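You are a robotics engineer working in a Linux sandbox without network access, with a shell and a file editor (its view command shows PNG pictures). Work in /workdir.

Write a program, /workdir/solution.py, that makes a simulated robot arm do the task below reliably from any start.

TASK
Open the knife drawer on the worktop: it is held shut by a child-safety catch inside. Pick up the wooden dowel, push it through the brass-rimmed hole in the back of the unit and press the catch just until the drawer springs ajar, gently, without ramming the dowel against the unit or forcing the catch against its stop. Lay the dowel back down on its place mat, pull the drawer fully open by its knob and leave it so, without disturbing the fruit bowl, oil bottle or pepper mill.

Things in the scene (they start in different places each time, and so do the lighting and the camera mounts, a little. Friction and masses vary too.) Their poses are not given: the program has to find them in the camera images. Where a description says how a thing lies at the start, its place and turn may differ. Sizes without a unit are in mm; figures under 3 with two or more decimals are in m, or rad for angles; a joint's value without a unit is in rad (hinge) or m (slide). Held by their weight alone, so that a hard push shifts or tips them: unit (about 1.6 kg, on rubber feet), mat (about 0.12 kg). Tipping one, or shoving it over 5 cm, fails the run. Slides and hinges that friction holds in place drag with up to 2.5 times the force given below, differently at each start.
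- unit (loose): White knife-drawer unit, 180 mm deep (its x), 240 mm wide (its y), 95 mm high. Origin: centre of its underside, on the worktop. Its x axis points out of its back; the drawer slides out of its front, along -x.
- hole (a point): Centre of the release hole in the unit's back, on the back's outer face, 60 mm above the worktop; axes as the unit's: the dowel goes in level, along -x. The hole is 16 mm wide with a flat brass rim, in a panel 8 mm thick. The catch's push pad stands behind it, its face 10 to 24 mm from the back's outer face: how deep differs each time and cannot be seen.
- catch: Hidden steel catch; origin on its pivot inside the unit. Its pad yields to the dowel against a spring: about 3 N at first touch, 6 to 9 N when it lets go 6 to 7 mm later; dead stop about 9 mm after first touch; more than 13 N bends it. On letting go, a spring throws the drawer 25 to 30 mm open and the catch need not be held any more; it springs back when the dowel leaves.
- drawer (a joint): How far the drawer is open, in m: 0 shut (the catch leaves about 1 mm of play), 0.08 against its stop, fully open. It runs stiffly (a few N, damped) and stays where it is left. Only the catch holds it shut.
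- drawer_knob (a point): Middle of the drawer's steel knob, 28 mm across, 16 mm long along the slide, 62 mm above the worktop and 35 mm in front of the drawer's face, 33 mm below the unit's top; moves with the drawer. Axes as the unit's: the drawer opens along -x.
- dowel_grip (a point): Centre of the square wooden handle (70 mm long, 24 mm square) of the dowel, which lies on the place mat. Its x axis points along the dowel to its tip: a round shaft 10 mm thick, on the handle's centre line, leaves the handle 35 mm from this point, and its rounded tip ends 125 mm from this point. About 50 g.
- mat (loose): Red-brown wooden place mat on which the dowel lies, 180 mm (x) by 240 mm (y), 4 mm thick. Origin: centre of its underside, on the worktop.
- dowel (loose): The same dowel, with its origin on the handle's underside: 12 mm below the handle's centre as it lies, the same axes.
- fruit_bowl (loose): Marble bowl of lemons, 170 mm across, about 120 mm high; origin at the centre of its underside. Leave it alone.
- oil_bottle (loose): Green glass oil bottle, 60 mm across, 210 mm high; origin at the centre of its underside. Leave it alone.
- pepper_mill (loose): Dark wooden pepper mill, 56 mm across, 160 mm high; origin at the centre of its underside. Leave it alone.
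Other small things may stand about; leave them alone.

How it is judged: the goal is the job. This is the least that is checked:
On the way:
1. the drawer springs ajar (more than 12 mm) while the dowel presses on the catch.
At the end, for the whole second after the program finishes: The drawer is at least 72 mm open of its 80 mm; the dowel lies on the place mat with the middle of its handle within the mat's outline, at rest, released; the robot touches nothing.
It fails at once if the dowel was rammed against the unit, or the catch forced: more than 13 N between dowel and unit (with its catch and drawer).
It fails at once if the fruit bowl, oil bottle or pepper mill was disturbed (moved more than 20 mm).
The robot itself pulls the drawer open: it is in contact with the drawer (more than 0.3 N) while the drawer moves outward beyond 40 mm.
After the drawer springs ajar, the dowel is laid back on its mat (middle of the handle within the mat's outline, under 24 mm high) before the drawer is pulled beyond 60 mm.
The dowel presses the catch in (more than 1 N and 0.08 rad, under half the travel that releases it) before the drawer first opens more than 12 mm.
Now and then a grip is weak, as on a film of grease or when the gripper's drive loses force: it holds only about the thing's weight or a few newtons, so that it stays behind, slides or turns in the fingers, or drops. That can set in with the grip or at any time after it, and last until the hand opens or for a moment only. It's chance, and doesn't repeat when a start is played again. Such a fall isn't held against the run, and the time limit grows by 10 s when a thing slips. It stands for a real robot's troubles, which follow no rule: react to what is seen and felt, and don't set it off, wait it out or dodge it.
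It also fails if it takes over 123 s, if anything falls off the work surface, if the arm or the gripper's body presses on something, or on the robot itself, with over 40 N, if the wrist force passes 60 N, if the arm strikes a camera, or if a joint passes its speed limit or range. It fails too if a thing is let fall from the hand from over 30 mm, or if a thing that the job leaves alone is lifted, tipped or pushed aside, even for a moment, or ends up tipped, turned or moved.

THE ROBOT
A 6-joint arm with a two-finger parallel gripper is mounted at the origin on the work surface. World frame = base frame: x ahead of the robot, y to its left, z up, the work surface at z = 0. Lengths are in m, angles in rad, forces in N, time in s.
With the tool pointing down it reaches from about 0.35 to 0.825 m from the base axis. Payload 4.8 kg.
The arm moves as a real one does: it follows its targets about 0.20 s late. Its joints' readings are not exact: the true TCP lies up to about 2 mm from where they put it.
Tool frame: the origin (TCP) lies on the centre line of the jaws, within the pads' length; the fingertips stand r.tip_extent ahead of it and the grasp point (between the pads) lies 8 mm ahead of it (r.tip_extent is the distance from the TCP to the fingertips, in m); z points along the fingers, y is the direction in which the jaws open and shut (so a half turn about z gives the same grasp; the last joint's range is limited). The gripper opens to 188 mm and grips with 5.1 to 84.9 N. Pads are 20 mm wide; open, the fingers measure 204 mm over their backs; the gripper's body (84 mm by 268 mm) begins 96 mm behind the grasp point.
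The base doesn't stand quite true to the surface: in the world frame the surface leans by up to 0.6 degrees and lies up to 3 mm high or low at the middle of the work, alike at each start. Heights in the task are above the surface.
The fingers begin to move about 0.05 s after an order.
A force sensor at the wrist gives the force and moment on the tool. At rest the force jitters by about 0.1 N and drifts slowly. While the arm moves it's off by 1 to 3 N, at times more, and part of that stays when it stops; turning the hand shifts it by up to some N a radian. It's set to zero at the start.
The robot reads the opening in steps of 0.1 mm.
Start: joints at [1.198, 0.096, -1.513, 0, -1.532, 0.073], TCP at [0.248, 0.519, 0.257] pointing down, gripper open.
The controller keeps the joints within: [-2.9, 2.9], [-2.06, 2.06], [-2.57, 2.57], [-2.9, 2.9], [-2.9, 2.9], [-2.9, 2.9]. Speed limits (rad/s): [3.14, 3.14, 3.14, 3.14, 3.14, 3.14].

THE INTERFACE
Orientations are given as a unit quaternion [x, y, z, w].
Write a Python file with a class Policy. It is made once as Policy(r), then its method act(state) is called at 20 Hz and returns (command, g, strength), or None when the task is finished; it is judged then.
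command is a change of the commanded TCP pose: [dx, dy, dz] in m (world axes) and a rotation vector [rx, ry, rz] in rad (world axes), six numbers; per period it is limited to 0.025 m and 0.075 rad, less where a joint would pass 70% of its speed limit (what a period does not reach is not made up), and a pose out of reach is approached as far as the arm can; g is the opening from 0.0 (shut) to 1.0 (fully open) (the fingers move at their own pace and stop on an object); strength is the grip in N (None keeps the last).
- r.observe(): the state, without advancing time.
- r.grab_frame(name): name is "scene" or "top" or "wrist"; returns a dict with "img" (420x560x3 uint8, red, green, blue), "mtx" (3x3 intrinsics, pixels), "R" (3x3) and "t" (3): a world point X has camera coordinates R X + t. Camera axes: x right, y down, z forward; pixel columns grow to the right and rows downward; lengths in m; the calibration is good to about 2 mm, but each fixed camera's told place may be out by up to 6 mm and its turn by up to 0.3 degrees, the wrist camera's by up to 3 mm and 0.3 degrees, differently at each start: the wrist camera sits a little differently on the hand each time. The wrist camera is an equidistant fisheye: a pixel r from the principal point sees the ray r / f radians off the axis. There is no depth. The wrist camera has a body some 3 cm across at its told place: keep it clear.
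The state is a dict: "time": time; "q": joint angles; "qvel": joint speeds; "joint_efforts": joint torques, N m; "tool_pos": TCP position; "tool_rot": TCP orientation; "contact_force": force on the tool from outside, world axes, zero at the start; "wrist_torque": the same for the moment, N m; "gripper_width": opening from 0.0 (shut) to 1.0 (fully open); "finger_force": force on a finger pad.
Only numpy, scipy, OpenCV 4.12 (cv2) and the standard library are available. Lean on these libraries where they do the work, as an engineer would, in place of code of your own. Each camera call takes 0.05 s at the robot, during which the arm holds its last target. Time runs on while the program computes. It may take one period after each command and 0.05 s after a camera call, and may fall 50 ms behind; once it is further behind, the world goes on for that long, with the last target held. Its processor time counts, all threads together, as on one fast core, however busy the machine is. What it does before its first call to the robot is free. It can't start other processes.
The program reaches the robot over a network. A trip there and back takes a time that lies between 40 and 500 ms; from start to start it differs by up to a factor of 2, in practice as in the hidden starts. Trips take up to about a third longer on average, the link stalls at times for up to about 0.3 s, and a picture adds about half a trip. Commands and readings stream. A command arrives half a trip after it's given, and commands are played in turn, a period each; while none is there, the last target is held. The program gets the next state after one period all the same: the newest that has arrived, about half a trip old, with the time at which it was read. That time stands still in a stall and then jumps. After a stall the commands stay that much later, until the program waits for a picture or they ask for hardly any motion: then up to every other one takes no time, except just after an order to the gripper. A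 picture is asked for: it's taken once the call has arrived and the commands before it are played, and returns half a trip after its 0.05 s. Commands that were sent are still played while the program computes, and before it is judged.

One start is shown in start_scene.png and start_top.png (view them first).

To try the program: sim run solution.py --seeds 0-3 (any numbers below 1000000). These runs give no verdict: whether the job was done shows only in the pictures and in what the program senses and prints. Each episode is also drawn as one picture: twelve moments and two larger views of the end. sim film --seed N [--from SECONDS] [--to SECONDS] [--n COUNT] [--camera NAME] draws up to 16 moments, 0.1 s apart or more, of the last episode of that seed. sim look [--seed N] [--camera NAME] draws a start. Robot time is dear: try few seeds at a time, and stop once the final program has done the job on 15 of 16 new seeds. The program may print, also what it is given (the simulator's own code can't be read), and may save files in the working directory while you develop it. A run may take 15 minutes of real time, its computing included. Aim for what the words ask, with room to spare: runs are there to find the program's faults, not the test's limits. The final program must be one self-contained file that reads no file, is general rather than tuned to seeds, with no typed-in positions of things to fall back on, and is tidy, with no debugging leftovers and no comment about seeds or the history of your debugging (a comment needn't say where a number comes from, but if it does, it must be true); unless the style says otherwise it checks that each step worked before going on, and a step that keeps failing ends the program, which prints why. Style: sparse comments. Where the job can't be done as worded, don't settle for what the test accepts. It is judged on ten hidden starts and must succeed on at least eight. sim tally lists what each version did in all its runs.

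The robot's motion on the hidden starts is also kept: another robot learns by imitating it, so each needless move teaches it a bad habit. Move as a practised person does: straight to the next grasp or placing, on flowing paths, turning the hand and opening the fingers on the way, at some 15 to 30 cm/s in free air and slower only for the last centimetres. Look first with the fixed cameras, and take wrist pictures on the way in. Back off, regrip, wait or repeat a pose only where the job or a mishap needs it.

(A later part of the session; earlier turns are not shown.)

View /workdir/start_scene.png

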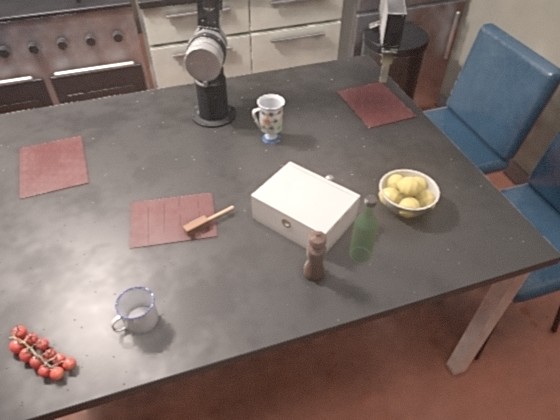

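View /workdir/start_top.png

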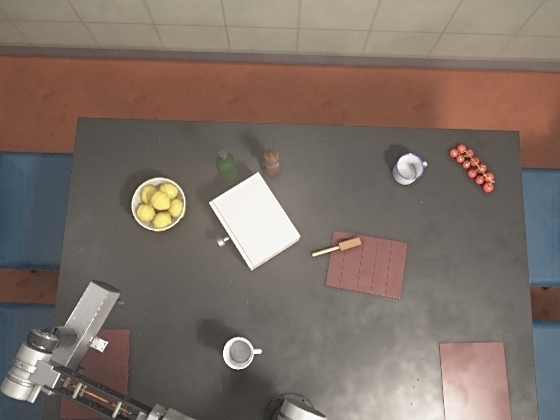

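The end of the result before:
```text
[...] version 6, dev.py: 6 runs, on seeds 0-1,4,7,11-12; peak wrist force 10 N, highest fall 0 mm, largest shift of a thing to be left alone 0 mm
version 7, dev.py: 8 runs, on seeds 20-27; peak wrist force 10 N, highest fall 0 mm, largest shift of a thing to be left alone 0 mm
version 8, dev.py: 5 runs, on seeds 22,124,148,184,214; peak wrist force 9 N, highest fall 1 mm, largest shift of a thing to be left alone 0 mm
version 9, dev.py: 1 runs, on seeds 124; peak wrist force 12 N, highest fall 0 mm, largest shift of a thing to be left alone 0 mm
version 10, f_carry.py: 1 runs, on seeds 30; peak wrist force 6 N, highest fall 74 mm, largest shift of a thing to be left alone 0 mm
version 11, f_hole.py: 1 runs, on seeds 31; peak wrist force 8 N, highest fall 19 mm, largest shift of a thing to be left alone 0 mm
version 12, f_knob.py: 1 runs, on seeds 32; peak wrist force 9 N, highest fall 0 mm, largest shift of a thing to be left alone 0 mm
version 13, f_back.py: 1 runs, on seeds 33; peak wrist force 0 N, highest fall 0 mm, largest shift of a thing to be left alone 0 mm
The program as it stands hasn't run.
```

```bash
cd /workdir && sed -n 368,682p solution.py
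```

```bash
cd /workdir && mk(){ (cat solution.py devtail.py; echo "FAULT=$2"; cat fault.py) > f_$1.py; }; mk back "('use_dowel/lay_down/travel',12,'drop')"; mk hole "('release_catch/ease_to',1,'drop')"; mk ease "('release_catch/ease_to',1,'ease')"; cat solution.py devtail.py > dev.py; sim run f_back.py --seeds 33; sim run f_hole.py --seeds 31; sim run f_ease.py --seeds 34
```

```text
    """Robust fit of a pose to edges, spread being the guess's uncertainty. Also gives the share of edges matched."""
    spread, u = np.array(spread), np.zeros(6)
    reaches = [6] * 3 + [3] * 4 + [2] * 4
    while reaches:
        reach = reaches.pop(0)
        pixels, normals = image_normals(view, *placed(outline, guess + u * spread))
        edges, contrast = nearest_edges(feature, pixels, normals, reach)
        visible = ((pixels > 2) & (pixels < view.corner)).all(1)
        found = visible & (contrast > 5)

        def misfit(v):
            return ((view.project(to_world(guess + v * spread, outline[0])) - edges) * normals).sum(1)

        error = before = misfit(u)
        jacobian = np.column_stack([(misfit(u + 1e-3 * e) - error) / 1e-3 for e in np.eye(6)])
        for _ in range(4):
            weighted = jacobian.T * (4 * found / (1 + (error / (0.15 * reach + 0.1)) ** 2))
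            u = u - np.linalg.solve(weighted @ jacobian + np.eye(6), weighted @ error + u)
            error = misfit(u)
        if np.abs(error - before).max() < 0.05 * reach:
            reaches = [r for r in reaches if r < reach]
    return guess + u * spread, (found & (np.abs(error) < 1)).sum() / max(visible.sum(), len(error) / 2)


# Finding things

def find_unit(top):
    step = 0.003
    grid = ground_grid(*WORK_AREA, step, UNIT_HEIGHT)
    white = top.sample(top.img, grid).min(2)
    disc = cv2.getStructuringElement(cv2.MORPH_ELLIPSE, (9, 9))
    candidates = []
    for threshold in range(130, 250, 15):
        mask = cv2.morphologyEx((white > threshold).astype(np.uint8), cv2.MORPH_CLOSE, np.ones((3, 3)))
        for contour, centre, length, width, angle in blobs(cv2.morphologyEx(mask, cv2.MORPH_OPEN, disc), 3000):
            misfit = abs(length * step - 2 * UNIT_HALF_WIDTH) + abs(width * step - 2 * UNIT_HALF_DEPTH)
            misfit += 0.1 * (1 - cv2.contourArea(contour) / (length * width))
            candidates.append((misfit, *(grid[0, 0, :2] + step * centre), 0.0, angle + np.pi / 2, 0.0, 0.0))
    if not candidates or min(candidates)[0] > 0.05:
        raise Mishap("the unit is not in sight")
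    knob_patch = ground_grid((-0.145, -0.02), (-0.105, 0.02), 0.002, 0.07)
    pose = np.array(min(candidates)[1:])
    pose = max(pose, pose + [0, 0, 0, np.pi, 0, 0], key=lambda p: top.sample(top.img, to_world(p, knob_patch)).std())
    return fit_outline(top, whiteness(top.img), unit_top_outline(top, pose), pose, [0.01, 0.01, 0, 0.05, 0, 0])[0]


def unit_offset(view, unit):
    """How far this camera sees the unit from where it is taken to be."""
    white, outline = whiteness(view.img), joined(rectangle_sides(UNIT_HALF_DEPTH, UNIT_HALF_WIDTH, UNIT_HEIGHT))
    guess = slide_outline(view, white, outline, unit, 0.026)
    return fit_outline(view, white, outline, guess, [0.01, 0.01, 0, 0.01, 0, 0])[0][:3] - unit[:3]


def fit_lying_dowel(view, guess, spread, span):
    wood = woodiness(view.img)
    pose = slide_outline(view, wood, dowel_outline(view, guess, False), guess, span)
    return fit_outline(view, wood, dowel_outline(view, pose, False), pose, spread)


def fit_shaft(view, guess, span):
    """Pose of a dowel between the fingers, at the height guessed."""
    wood, outline = woodiness(view.img), dowel_outline(view, guess, True)
    pose = slide_outline(view, wood, outline, guess, span)
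    return fit_outline(view, wood, outline, pose, [0.005, 0.005, 0, 0.05, 0, 0])


def settled(dowel, unit):
    """A dowel seen as if flat whose tip reaches the unit is in fact propped up, in the hole or on the top's edge."""
    x, y, _ = to_local(unit, to_world(dowel, TIP * X))
    if abs(x - UNIT_HALF_DEPTH + 0.02) < 0.027 and abs(y) < 0.015:
        rise = 0.3
    elif abs(x) < UNIT_HALF_DEPTH - 0.015 and abs(y) < UNIT_HALF_WIDTH - 0.015:
        rise = 0.65
    else:
        return dowel
    height = HANDLE_HALF_WIDTH * np.cos(rise) + HANDLE_HALF_LENGTH * np.sin(rise)
    return np.r_[dowel[:2], unit[2] + height, dowel[3], -rise, 0.0]


def is_propped(dowel):
    return abs(dowel[4]) > 0.1


def find_dowel(view, unit):
    """Rough pose of the dowel, or None."""
    step = 0.002
    grid = ground_grid(*WORK_AREA, step, 0.02)
    r, g, b = cv2.split(view.sample(view.img, grid))
    wood = np.minimum(g - b, 2 * (r - g)) / (0.5 * r + 60)
    best, best_score = None, 0.45
    for threshold in (0.07, 0.11, 0.15):
        mask = cv2.morphologyEx((wood > threshold).astype(np.uint8), cv2.MORPH_CLOSE, np.ones((3, 3)))
        for contour, centre, length, width, _ in blobs(mask, 250):
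            if not (0.1 < length * step < 0.2 and width * step < 0.045):
                continue
            m = cv2.moments(contour)
            centroid = np.array([m["m10"], m["m01"]]) / m["m00"]
            yaw = 0.5 * np.arctan2(2 * m["mu11"], m["mu20"] - m["mu02"])
            yaw += np.pi * ((centre - centroid) @ heading(yaw)[:2] < 0)
            position = np.r_[grid[0, 0, :2] + step * centroid, 0.016] - 0.026 * heading(yaw)
            pose, score = fit_lying_dowel(view, level(position, yaw), [0.01, 0.01, 0, 0.05, 0, 0], 0.02)
            if score > best_score:
                best, best_score = pose, score
        if best_score > 0.75:
            break
    return None if best is None else settled(best, unit)


def find_mat(top, dowel):
    """The mat-sized red rectangle that lies under the dowel's handle."""
    step = 0.005
    grid = ground_grid(dowel[:2] - 0.3, dowel[:2] + 0.3, step, MAT_HEIGHT)
    r, g, _ = cv2.split(top.sample(top.img, grid))
    red = np.clip((r - g - 6) / 12, 0, 1)
    window = ground_grid((-0.165, -0.165), (0.166, 0.166), step, 0.0)
    best, best_score = None, 0.4
    for yaw in np.radians(np.arange(0, 180, 6)):
        axes = np.c_[heading(yaw), heading(yaw + np.pi / 2)]
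        outside = (np.abs(window @ axes) - MAT_HALF_SIZE).max(2)
        face, border = outside < 0, (outside > 0) & (outside < 0.016)
        score = cv2.filter2D(red, -1, (face / face.sum() - 0.5 * border / border.sum()).astype(np.float32))
        score[(np.abs((grid - dowel[:3]) @ axes) > MAT_HALF_SIZE + 0.01).any(2)] = 0
        if score.max() > best_score:
            best, best_score = level(grid.reshape(-1, 3)[score.argmax()], yaw), score.max()
    if best is None:
        raise Mishap("no mat shows under the dowel")
    outline = joined(rectangle_sides(*MAT_HALF_SIZE, 0.0))
    return fit_outline(top, redness(top.img), outline, best, [0.005, 0.005, 0, 0.05, 0, 0])[0]


def find_standing(views, dowel, colour, heights, radius, name):
    """Foot of the upright thing that shows the colour at these heights in every view."""
    step = 0.005
    grid = ground_grid(*WORK_AREA, step, 0.0)
    score = np.linalg.norm(grid - dowel[:3], axis=2) > 0.15
    for view in views:
        feature = colour(view.img)
        column = np.mean([view.sample(feature, grid + z * Z) for z in heights], axis=0)
        near, around = (cv2.GaussianBlur(column, (0, 0), k * radius / step) for k in (0.5, 2.0))
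        score = score * (np.maximum(near - around, 0) + 0.03)
    if score.max() < 0.005:
        raise Mishap(f"the {name} is not in sight")
    near = np.linalg.norm(grid - grid.reshape(-1, 3)[score.argmax()], axis=2) < 0.05
    return np.average(grid[near], axis=0, weights=np.maximum(score[near] - 0.6 * score.max(), 0))


def fit_bowl(top, rough):
    rim = arc(BOWL_RIM_HEIGHT * Z, X, Y, BOWL_RADIUS, np.linspace(0, 2 * np.pi, 48, endpoint=False))
    guess = slide_outline(top, whiteness(top.img), rim, level(rough, 0.0), 0.016)
    return fit_outline(top, whiteness(top.img), rim, guess, [0.005, 0.005, 0, 0, 0, 0])[0][:3]


class DrawerGauge:
    """Reads the drawer's opening in a fixed camera, against that camera's picture of it shut."""

    def __init__(self, view, unit):
        x, w, h = -UNIT_HALF_DEPTH, UNIT_HALF_WIDTH, UNIT_HEIGHT
        self.edge = placed(line([x, w - 0.01, h], [x, 0.01 - w, h], 60), unit)
        self.outward = -heading(unit[3])
        offsets = np.arange(-0.025, 0.025, 0.0005)
        self.shut = self.peak(offsets, self.scores(view, offsets))

    def scores(self, view, offsets):
        return edge_scores(view, whiteness(view.img), self.edge, offsets[:, None] * self.outward)

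    @staticmethod
    def peak(offsets, scores):
        return offsets[(scores >= scores.max() - 0.1) & (np.abs(offsets - offsets[scores.argmax()]) < 0.012)].mean()

    def read(self, view):
        """The opening, or None if no front panel shows standing out from the unit."""
        offsets = self.shut + np.arange(0.012, DRAWER_TRAVEL + 0.015, 0.0005)
        outer = self.scores(view, offsets)
        panel = np.minimum(outer, -self.scores(view, offsets - DRAWER_PANEL))
        near = np.abs(offsets - offsets[panel.argmax()]) < 0.01
        return self.peak(offsets[near], outer[near]) - self.shut + DRAWER_PLAY if panel.max() > 0.35 else None


class Policy:
    def __init__(self, robot):
        self.robot = robot
        self.state = self.target = None
        self.jaws = FULL_OPENING
        self.unit = self.mat = self.dowel = self.fragile = self.gauges = None
        self.in_hand = self.hand_in_camera = self.way_out = self.hole_tilt = self.knob_tilt = None
        self.side_error = self.opening = 0.0
        self.measured_up_close = False
        self.steps = self.run()

    def act(self, state):
        self.state = state
        if self.target is None:
            self.target = level(START_TCP, self.hand()[3])
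        pose = next(self.steps, None)
        if pose is None:
            return None
        command = np.r_[pose[:3] - self.target[:3], (rotation(pose) * rotation(self.target).inv()).as_rotvec()]
        self.target = pose
        return command, self.jaws / FULL_OPENING, GRIP

    # Senses

    def look(self, camera):
        view = View(self.robot.grab_frame(camera), camera == "wrist")
        self.state = self.robot.observe()
        return view

    def hand(self):
        turn = Rotation.from_quat(self.state["tool_rot"]) * Rotation.from_rotvec(np.pi * X)
        return np.r_[self.state["tool_pos"], turn.as_euler("ZYX")]

    def gap(self):
        return self.state["gripper_width"] * FULL_OPENING

    def force(self):
        return np.array(self.state["contact_force"])

    def along(self, origin, axis):
        """How far the hand has come along the axis, and the force that resists it."""
        return (self.hand()[:3] - origin[:3]) @ axis, -self.force() @ axis

    def holding(self):
        return self.gap() > 0.005

    def check_hold(self):
        if not self.holding():
            raise Mishap("the fingers have lost their hold")

    def grip_is_firm(self):
        return 0.02 < self.gap() < 0.03 and self.state["finger_force"] > 0.4 * GRIP

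    def read_drawer(self, *cameras):
        for camera in cameras:
            opening = self.gauges[camera].read(self.look(camera))
            if opening is not None:
                return opening
        return None

    def mat_margin(self, points):
        """How far inside the mat's outline the points lie."""
        return (MAT_HALF_SIZE - np.abs(to_local(self.mat, points)[..., :2])).min(-1)

    def dowel_lies_flat(self):
        corners = [(x * HANDLE_HALF_LENGTH, y * HANDLE_HALF_WIDTH, 0) for x in (-1, 1) for y in (-1, 1)]
        on_mat = self.mat_margin(to_world(self.dowel, GRASP_ON_DOWEL)) > 0.005
        off_mat = self.mat_margin(to_world(self.dowel, corners)).max() < -0.002
        return not is_propped(self.dowel) and (on_mat or off_mat)

    # Motion

    def move(self, *poses, speed=SPEED, end_speed=SPEED, slow_length=0.012, watch=None):
        for pose in trajectory([self.target, *poses], speed, end_speed, slow_length):
            if watch and watch():
                return
            yield pose

    def pause(self, seconds):
        for _ in range(round(seconds / DT)):
            yield self.target

    def set_jaws(self, opening):
        yield from self.pause(0.2)
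        self.jaws = opening
        yield from self.pause(0.3 if opening == 0 else 0.15)

    def grip(self):
        """Close the fingers, again if they don't hold firmly; gives the wrist picture of the grip."""
        ready = self.jaws
        for _ in range(3):
            yield from self.set_jaws(0.0)
            view = self.look("wrist")
            if self.grip_is_firm():
                return view
            yield from self.set_jaws(ready)
        raise Mishap("the fingers get no firm hold")

    def giving_way(self, poses, axis, zero):
        """Follow the poses, but yield to forces across the axis."""
        give = np.zeros(3)
        for pose in poses:
            force = self.force() - zero
            give += 0.25 * (0.00012 * (force - (force @ axis) * axis) - give)
            yield shifted(pose, give)

    def ease_to(self, origin, axis, goal, force_limit):
        """Advance, ever slower, until the hand itself has reached the goal: the arm gives under load."""
        sent = (self.target[:3] - origin[:3]) @ axis
        for _ in range(round(4 / DT)):
            reached, force = self.along(origin, axis)
            if reached >= goal or force > force_limit or not self.holding():
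                return
            speed = np.clip(goal - reached, 0.0017, 0.004)
            sent = max(sent, min(sent + speed * DT, goal + 0.001 + force / 1800))
            yield shifted(origin, sent * axis)

    def room(self, poses, opening, jaws):
        """Clearance as a share of the margins wanted; jaws told to shut are taken to hold the dowel."""
        jaws, with_dowel = jaws or 2 * HANDLE_HALF_WIDTH, not jaws
        return min(clearance(poses, to_world(self.unit, self.fragile), jaws, with_dowel) / 0.018,
                   clearance(poses, unit_points(self.unit, opening), jaws, with_dowel) / 0.007)

    def working_room(self, poses, opening, jaws):
        if max(abs(last_joint(pose)) for pose in poses) > WRIST_LIMIT - 0.03:
            return 0.0
        return self.room(poses, opening, jaws)

    def travel(self, goal, rise, fall, **pace):
        """Arch over to the goal, no higher than asked unless something is in the way."""
        start = self.target
        wanted = 0.95 * min(1.0, self.room([start, goal], self.opening, self.jaws))
        best, best_room = None, 0.5 * wanted
        for extra in np.arange(0, 0.2, 0.03):
            a, b = shifted(start, (rise + extra) * Z), shifted(goal, (fall + extra) * Z)
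            a[2] = max(a[2], b[2])
            path = [(start + a) / 2, a, (a + b) / 2, b, goal]
```

```text
seed 33: ran (37.01 s, 0.3 s of it while the program computed)
  peaks (forces smoothed over 0.04 s; joint_speed as a share of its limit): {'wrist_N': 6.55, 'joint_speed': 0.39}
  printed:
      tip [0.46 0.15 0.  ] in hand [-14.6  -0.5 -13.  -12.6]
      gauge 0.025000000000000012
    19.2 s, use_dowel: the fingers have lost their hold
    done: the drawer is open and the dowel is on its mat
    LOG 465_6178
       for_pad [ 1.1 -1.  -1.9] | ease_to [5.9 1.3 1.1] | ay_down [ 5.8 -4.   3.6] | ing_way [3.9 1.9 5.9] | touch 16.9 press 7.5 | open 80.1 | q6 2.29 | room 30
    find_unit:0.80 find_dowe:1.00 find_mat:1.00 unit_offs:0.75 survey:1.00 pick_dowe:1.00 grip_dowe:1.00 check_no_:1.00 release_c:0.88 find_dowe:1.00 pick_dowe:1.00 grip_dowe:1.00 lay_down:1.00 see_drawe:0.89 see_drawe:0.90
seed 33 drawn, picture: /workdir/pics/film_51_33.png
1 run
seed 31: ran (52.43 s, 0.21 s of it while the program computed)
  peaks (forces smoothed over 0.04 s; joint_speed as a share of its limit): {'wrist_N': 16.04, 'joint_speed': 0.4}
  printed:
      tilt at the knob [-10. -10.] 1.12
      tip [-0.19  0.29  0.  ] in hand [-14.   -2.9 -13.2 -15.6]
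      gauge None
      gauge None
    19.2 s, use_dowel: the fingers have lost their hold
      gauge None
      gauge None
    26.5 s, use_dowel: the dowel does not lie where it was put
      tip [-0.11 -0.06 -0.  ] in hand [-14.3  -2.6 -12.9 -18.3]
      gauge 0.025250000000000012
    done: the drawer is open and the dowel is on its mat
    LOG 862_6520
       for_pad [ 1.3 -1.  -1.4] | ease_to [ 5.4 -1.2 -1.1] | ay_down [ 5.7 -4.9 15.9] | ing_way [ 4.6 -5.2  6.2] | touch 16.0 press 7.6 | open 80.5 | q6 2.83 | room 17
    find_unit:1.00 find_dowe:0.76 find_mat:1.00 unit_offs:0.75 survey:0.96 pick_dowe:1.00 grip_dowe:1.00 check_no_:1.00 release_c:0.99 find_dowe:0.94 pick_dowe:0.95 grip_dowe:0.87 lay_down:0.00 find_dowe:1.00 pick_dowe:1.00 grip_dowe:1.00 check_no_:1.00 release_c:0.99 lay_down:1.00 see_drawe:0.87 see_drawe:0.79
seed 31 drawn, picture: /workdir/pics/film_52_31.png
1 run
seed 34: ran (24.81 s, 0.28 s of it while the program computed)
  peaks (forces smoothed over 0.04 s; joint_speed as a share of its limit): {'wrist_N': 5.08, 'joint_speed': 0.39}
  printed:
      tilt behind the hole [ 0. -5.] 1.29
      tip [-0.22  0.05  0.  ] in hand [-13.9   0.2 -12.1  -1.3]
      gauge None
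      gauge None
    21.2 s, use_dowel: the fingers have lost their hold
      gauge None
      gauge None
    giving up: there is no room for the hand at the dowel
    LOG 309_6387
       for_pad [ 1.3  0.8 -1.9] | ease_to [ 5.8  1.1 -1.4] | touch 15.5 press 9.5 | open 0.0 | q6 2.87 | room 22
    find_unit:1.00 find_dowe:0.96 find_mat:0.99 unit_offs:0.61 survey:1.00 pick_dowe:1.00 grip_dowe:1.00 check_no_:1.00 release_c:1.00 find_dowe:0.90
seed 34 drawn, picture: /workdir/pics/film_53_34.png
1 run
```

View /workdir/pics/film_53_34.png

View /workdir/pics/film_52_31.png

```bash
cd /workdir && cat show.py; python3 show.py 309_6387 release_catch/ease 1; python3 show.py 862_6520 lay_down 3 | head -80
```

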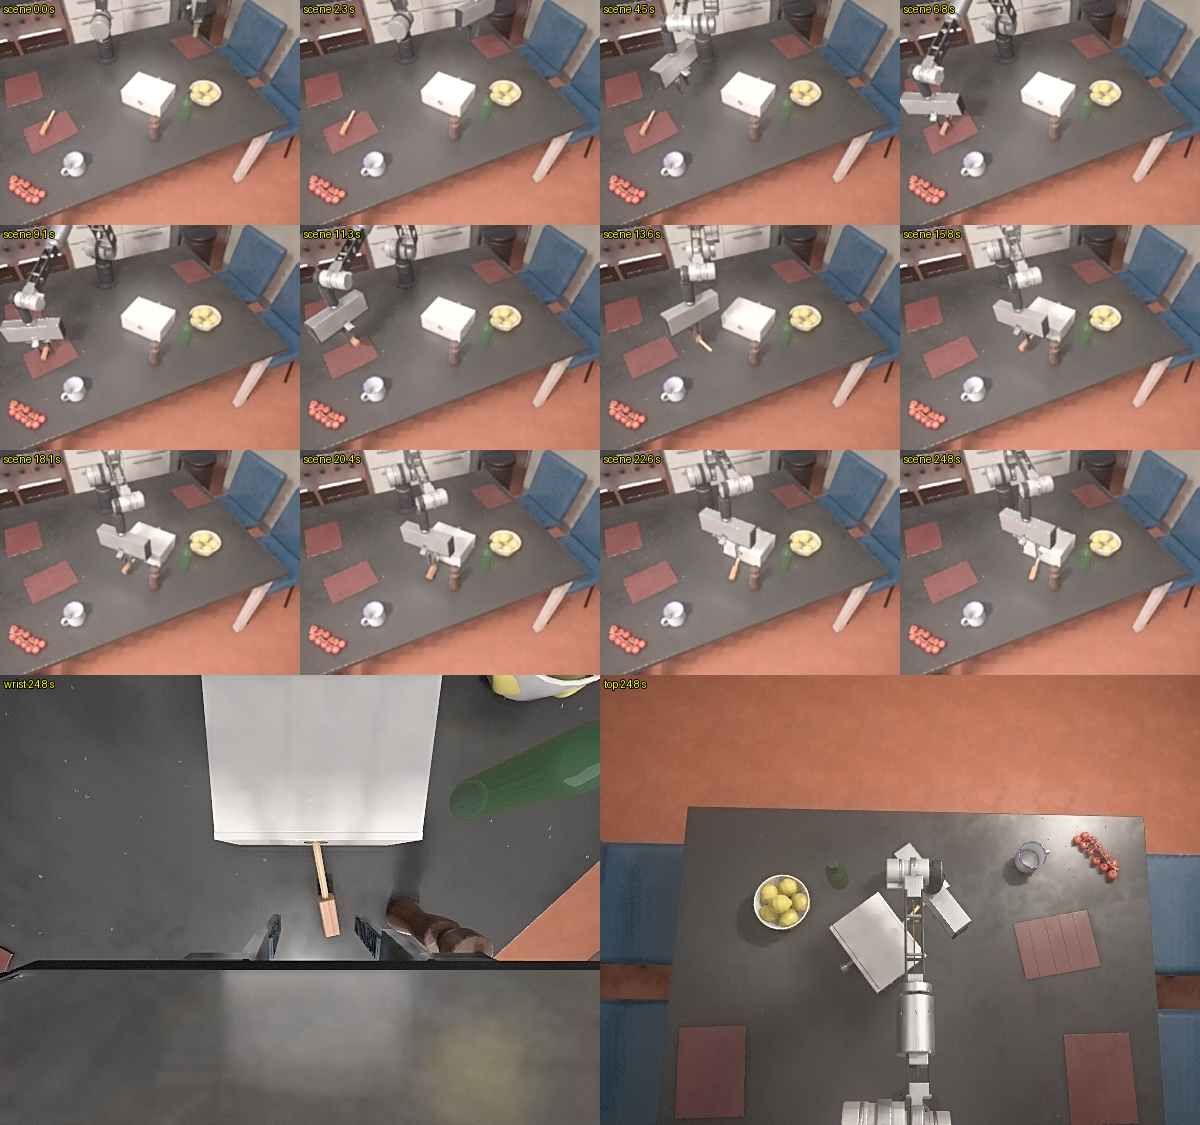

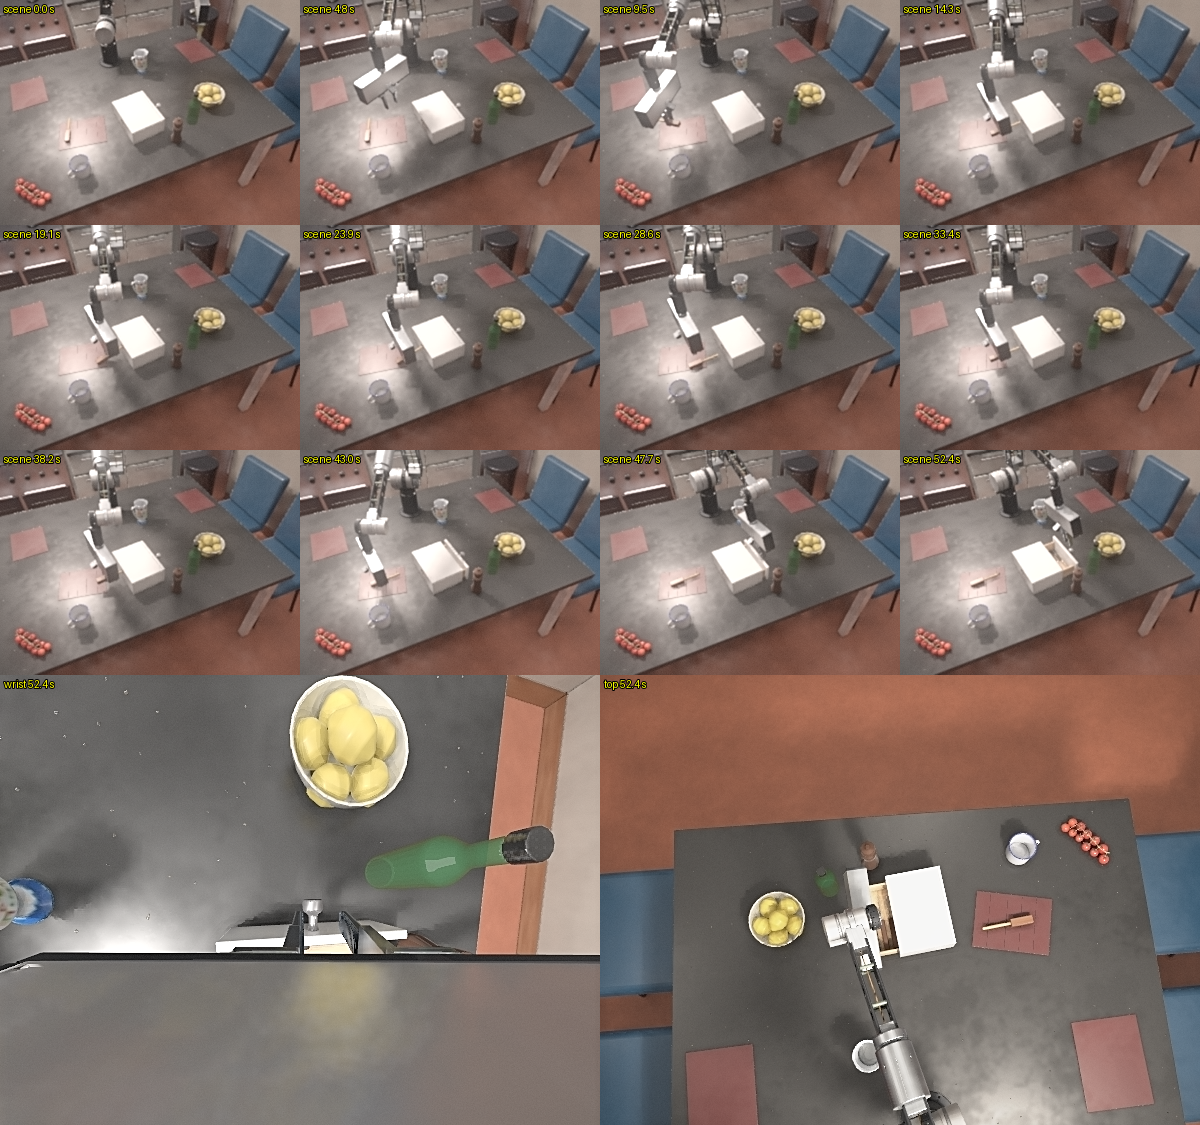

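```text
import pickle,sys
from solution import *
np.set_printoptions(precision=2,suppress=True,linewidth=200)
log,fr,V=pickle.load(open(f'data/r_{sys.argv[1]}.pkl','rb'))
u=V['unit'];R=rotation(u).as_matrix()
last=None
for w,p,j,st in log:
    if w!=last: print(round(st['time'],2),w); last=w
print([f[4]['in_hand'] for f in fr if f[4]['in_hand'] is not None][-1]*1000,V['side_error'],u*1000)
for key,k in zip(sys.argv[2::2],sys.argv[3::2]):
  lt=None
  for w,p,j,st in [l for l in log if key in l[0]][::int(k)]:
    print(round(st['time'],2),w[-12:],to_local(u,p[:3])*1000,to_local(u,st['tool_pos'])*1000,st['contact_force']@R,round(st['gripper_width']*188,1),round(st['finger_force'],1))
0.0 survey
1.0 use_dowel/pick_dowel/travel/move
5.22 use_dowel/pick_dowel/move
6.5 use_dowel/pick_dowel/turn_dowel_into_range/set_jaws/pause
7.0 use_dowel/pick_dowel/turn_dowel_into_range/move
7.49 use_dowel/pick_dowel/turn_dowel_into_range/set_jaws/pause
7.85 use_dowel/pick_dowel/move
8.7 use_dowel/pick_dowel/grip_dowel/grip/set_jaws/pause
9.23 use_dowel/release_catch/travel/move
14.77 use_dowel/release_catch/move
15.68 use_dowel/release_catch/feel_for_pad
19.82 use_dowel/release_catch/ease_to
20.27 recover_dowel/seek_dowel/move
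21.93 
[-14.11   0.15 -12.05  -0.82   0.53  -0.15] 0.00015597733836802044 [ 507.09  109.67    2.73 5381.09   -5.72    4.67]
19.82 atch/ease_to [178.97  -0.91  72.03] [185.52  -3.    72.56] [ 1.92 -0.37 -0.86] 23.8 35.0
19.86 atch/ease_to [178.77  -0.91  72.03] [185.57  -1.89  72.75] [ 2.32  0.31 -0.6 ] 23.8 35.0
19.92 atch/ease_to [178.57  -0.91  72.03] [185.53  -0.37  72.86] [ 3.1   0.96 -1.35] 23.8 35.0
19.97 atch/ease_to [178.37  -0.91  72.03] [185.26  -0.31  73.06] [ 3.79  0.57 -1.2 ] 23.8 35.0
20.01 atch/ease_to [178.17  -0.91  72.03] [185.24  -0.61  73.15] [ 3.44  0.48 -1.43] 23.8 35.0
20.07 atch/ease_to [177.97  -0.91  72.03] [185.11  -0.84  73.26] [ 4.1   0.47 -0.68] 23.8 35.0
20.12 atch/ease_to [177.77  -0.91  72.03] [184.66  -0.79  73.42] [ 4.31  1.13 -0.53] 23.8 35.0
20.13 atch/ease_to [177.57  -0.91  72.03] [184.46  -0.82  73.46] [ 4.7   0.89 -0.48] 23.8 35.0
20.22 atch/ease_to [177.37  -0.91  72.03] [183.3   -1.03  73.42] [ 5.84  0.73 -0.48] 24.1 1.9
0.0 survey
1.11 use_dowel/pick_dowel/travel/move
5.12 use_dowel/pick_dowel/move
6.47 use_dowel/pick_dowel/grip_dowel/grip/set_jaws/pause
6.97 use_dowel/release_catch/travel/move
12.01 use_dowel/release_catch/move
13.24 use_dowel/release_catch/feel_for_pad
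17.57 use_dowel/release_catch/ease_to
18.08 recover_dowel/seek_dowel/move
19.87 use_dowel/pick_dowel/move
23.49 use_dowel/pick_dowel/grip_dowel/grip/set_jaws/pause
23.99 use_dowel/lay_down/move
25.57 use_dowel/lay_down/set_jaws/pause
25.92 recover_dowel/seek_dowel/move
27.37 use_dowel/pick_dowel/move
29.88 use_dowel/pick_dowel/grip_dowel/grip/set_jaws/pause
30.36 use_dowel/release_catch/travel/move
31.94 use_dowel/release_catch/move
32.92 use_dowel/release_catch/feel_for_pad
37.29 use_dowel/release_catch/ease_to
38.69 use_dowel/lay_down/move
40.23 use_dowel/lay_down/travel/move
41.62 use_dowel/lay_down/set_jaws/pause
41.96 open_drawer/travel/move
44.94 open_drawer/move
46.38 open_drawer/grip/set_jaws/pause
46.88 open_drawer/giving_way
49.46 open_drawer/pause
49.63 open_drawer/move
50.36 
[-14.37  -2.54 -12.86 -19.55  -0.39  -0.58] -0.0028908470016531206 [ 613.31  -16.74    2.89 4834.41   -1.96    6.57]
23.99 ay_down/move [196.13  -0.89  36.97] [194.95  -0.68  39.64] [-0.18 -0.61 -0.24] 52.0 0.0
24.73 ay_down/move [202.87  -0.91  34.87] [194.88  -0.95  37.97] [-0.37 -0.32  2.04] 23.8 34.8
24.88 ay_down/move [209.84  -0.92  32.7 ] [194.88  -0.93  37.98] [-0.28 -0.11  2.51] 23.8 34.8
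25.01 ay_down/move [216.81  -0.93  30.53] [194.88  -0.92  37.94] [-0.58 -0.34  3.55] 23.8 34.9
25.16 ay_down/move [223.77  -0.95  28.36] [196.41  -1.8   37.54] [-3.12  0.91 13.79] 23.8 34.8
25.32 ay_down/move [230.74  -0.96  26.19] [202.63  -1.57  36.25] [-4.28  0.06 15.85] 23.8 35.0
25.48 ay_down/move [237.48  -0.97  24.09] [208.87  -1.73  34.09] [-4.25 -0.31 15.39] 23.8 35.0
25.62 t_jaws/pause [238.29  -0.98  23.84] [215.69  -1.86  31.82] [-3.93 -0.29 15.27] 23.8 35.0
25.77 t_jaws/pause [238.29  -0.98  23.84] [222.27  -1.98  29.63] [-4.14 -0.04 12.84] 23.8 35.0
38.69 ay_down/move [175.63  -2.81  72.85] [178.3   -2.54  74.01] [5.21 0.37 0.14] 23.8 34.9
39.37 ay_down/move [182.5   -2.81  72.85] [177.47  -2.61  74.05] [5.68 0.43 0.31] 23.8 34.9
39.52 ay_down/move [189.62  -2.81  72.85] [177.48  -2.61  74.06] [5.65 0.42 0.36] 23.8 34.9
39.67 ay_down/move [196.75  -2.81  72.85] [177.47  -2.61  74.06] [5.67 0.37 0.18] 23.8 34.9
39.81 ay_down/move [203.88  -2.81  72.85] [177.56  -2.61  74.08] [4.62 0.92 0.49] 23.8 34.9
39.97 ay_down/move [211.    -2.81  72.85] [181.5   -3.29  74.68] [ 3.12 -1.28 -0.89] 23.8 34.8
40.12 ay_down/move [217.87  -2.81  72.85] [186.89  -2.67  73.43] [ 0.59 -0.35 -0.24] 23.8 34.8
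40.27 /travel/move [218.69  -2.79  75.98] [195.01  -2.26  73.09] [ 0.62 -0.56 -0.84] 23.8 34.8
40.42 /travel/move [219.95  -4.    91.36] [203.45  -2.54  73.05] [ 0.26 -0.23 -0.2 ] 23.8 34.8
40.56 /travel/move [237.44 -22.48 100.31] [211.25  -2.77  73.15] [ 0.32 -0.54 -1.42] 23.8 34.8
40.71 /travel/move [264.5  -51.2   99.33] [216.97  -3.1   73.37] [ 0.15 -0.5  -1.03] 23.8 34.8
40.87 /travel/move [289.29 -77.62  85.7 ] [218.4   -3.58  77.18] [ 0.53  0.1  -1.55] 23.8 34.8
41.02 /travel/move [297.19 -86.23  58.81] [219.07  -6.31  89.09] [-0.87  0.18 -0.67] 23.8 34.8
41.16 /travel/move [298.64 -87.91  42.15] [239.01 -20.64 100.84] [0.71 1.04 1.17] 23.8 34.8
41.3 /travel/move [298.87 -88.22  35.46] [262.73 -47.53 100.25] [-1.2  -0.57 -0.36] 23.8 34.8
41.46 /travel/move [298.95 -88.35  29.62] [288.81 -75.65  85.82] [ 0.12 -0.77 -2.06] 23.8 34.8
41.62 t_jaws/pause [298.96 -88.38  27.22] [298.2  -85.88  62.8 ] [ 1.69 -1.21 -1.62] 23.8 34.8
41.77 t_jaws/pause [298.96 -88.38  27.22] [299.36 -88.29  45.99] [-0.07 -0.21 -1.77] 23.8 34.8
41.92 t_jaws/pause [298.96 -88.38  27.22] [299.34 -88.24  37.08] [-0.05 -0.29 -0.73] 23.8 34.8
```

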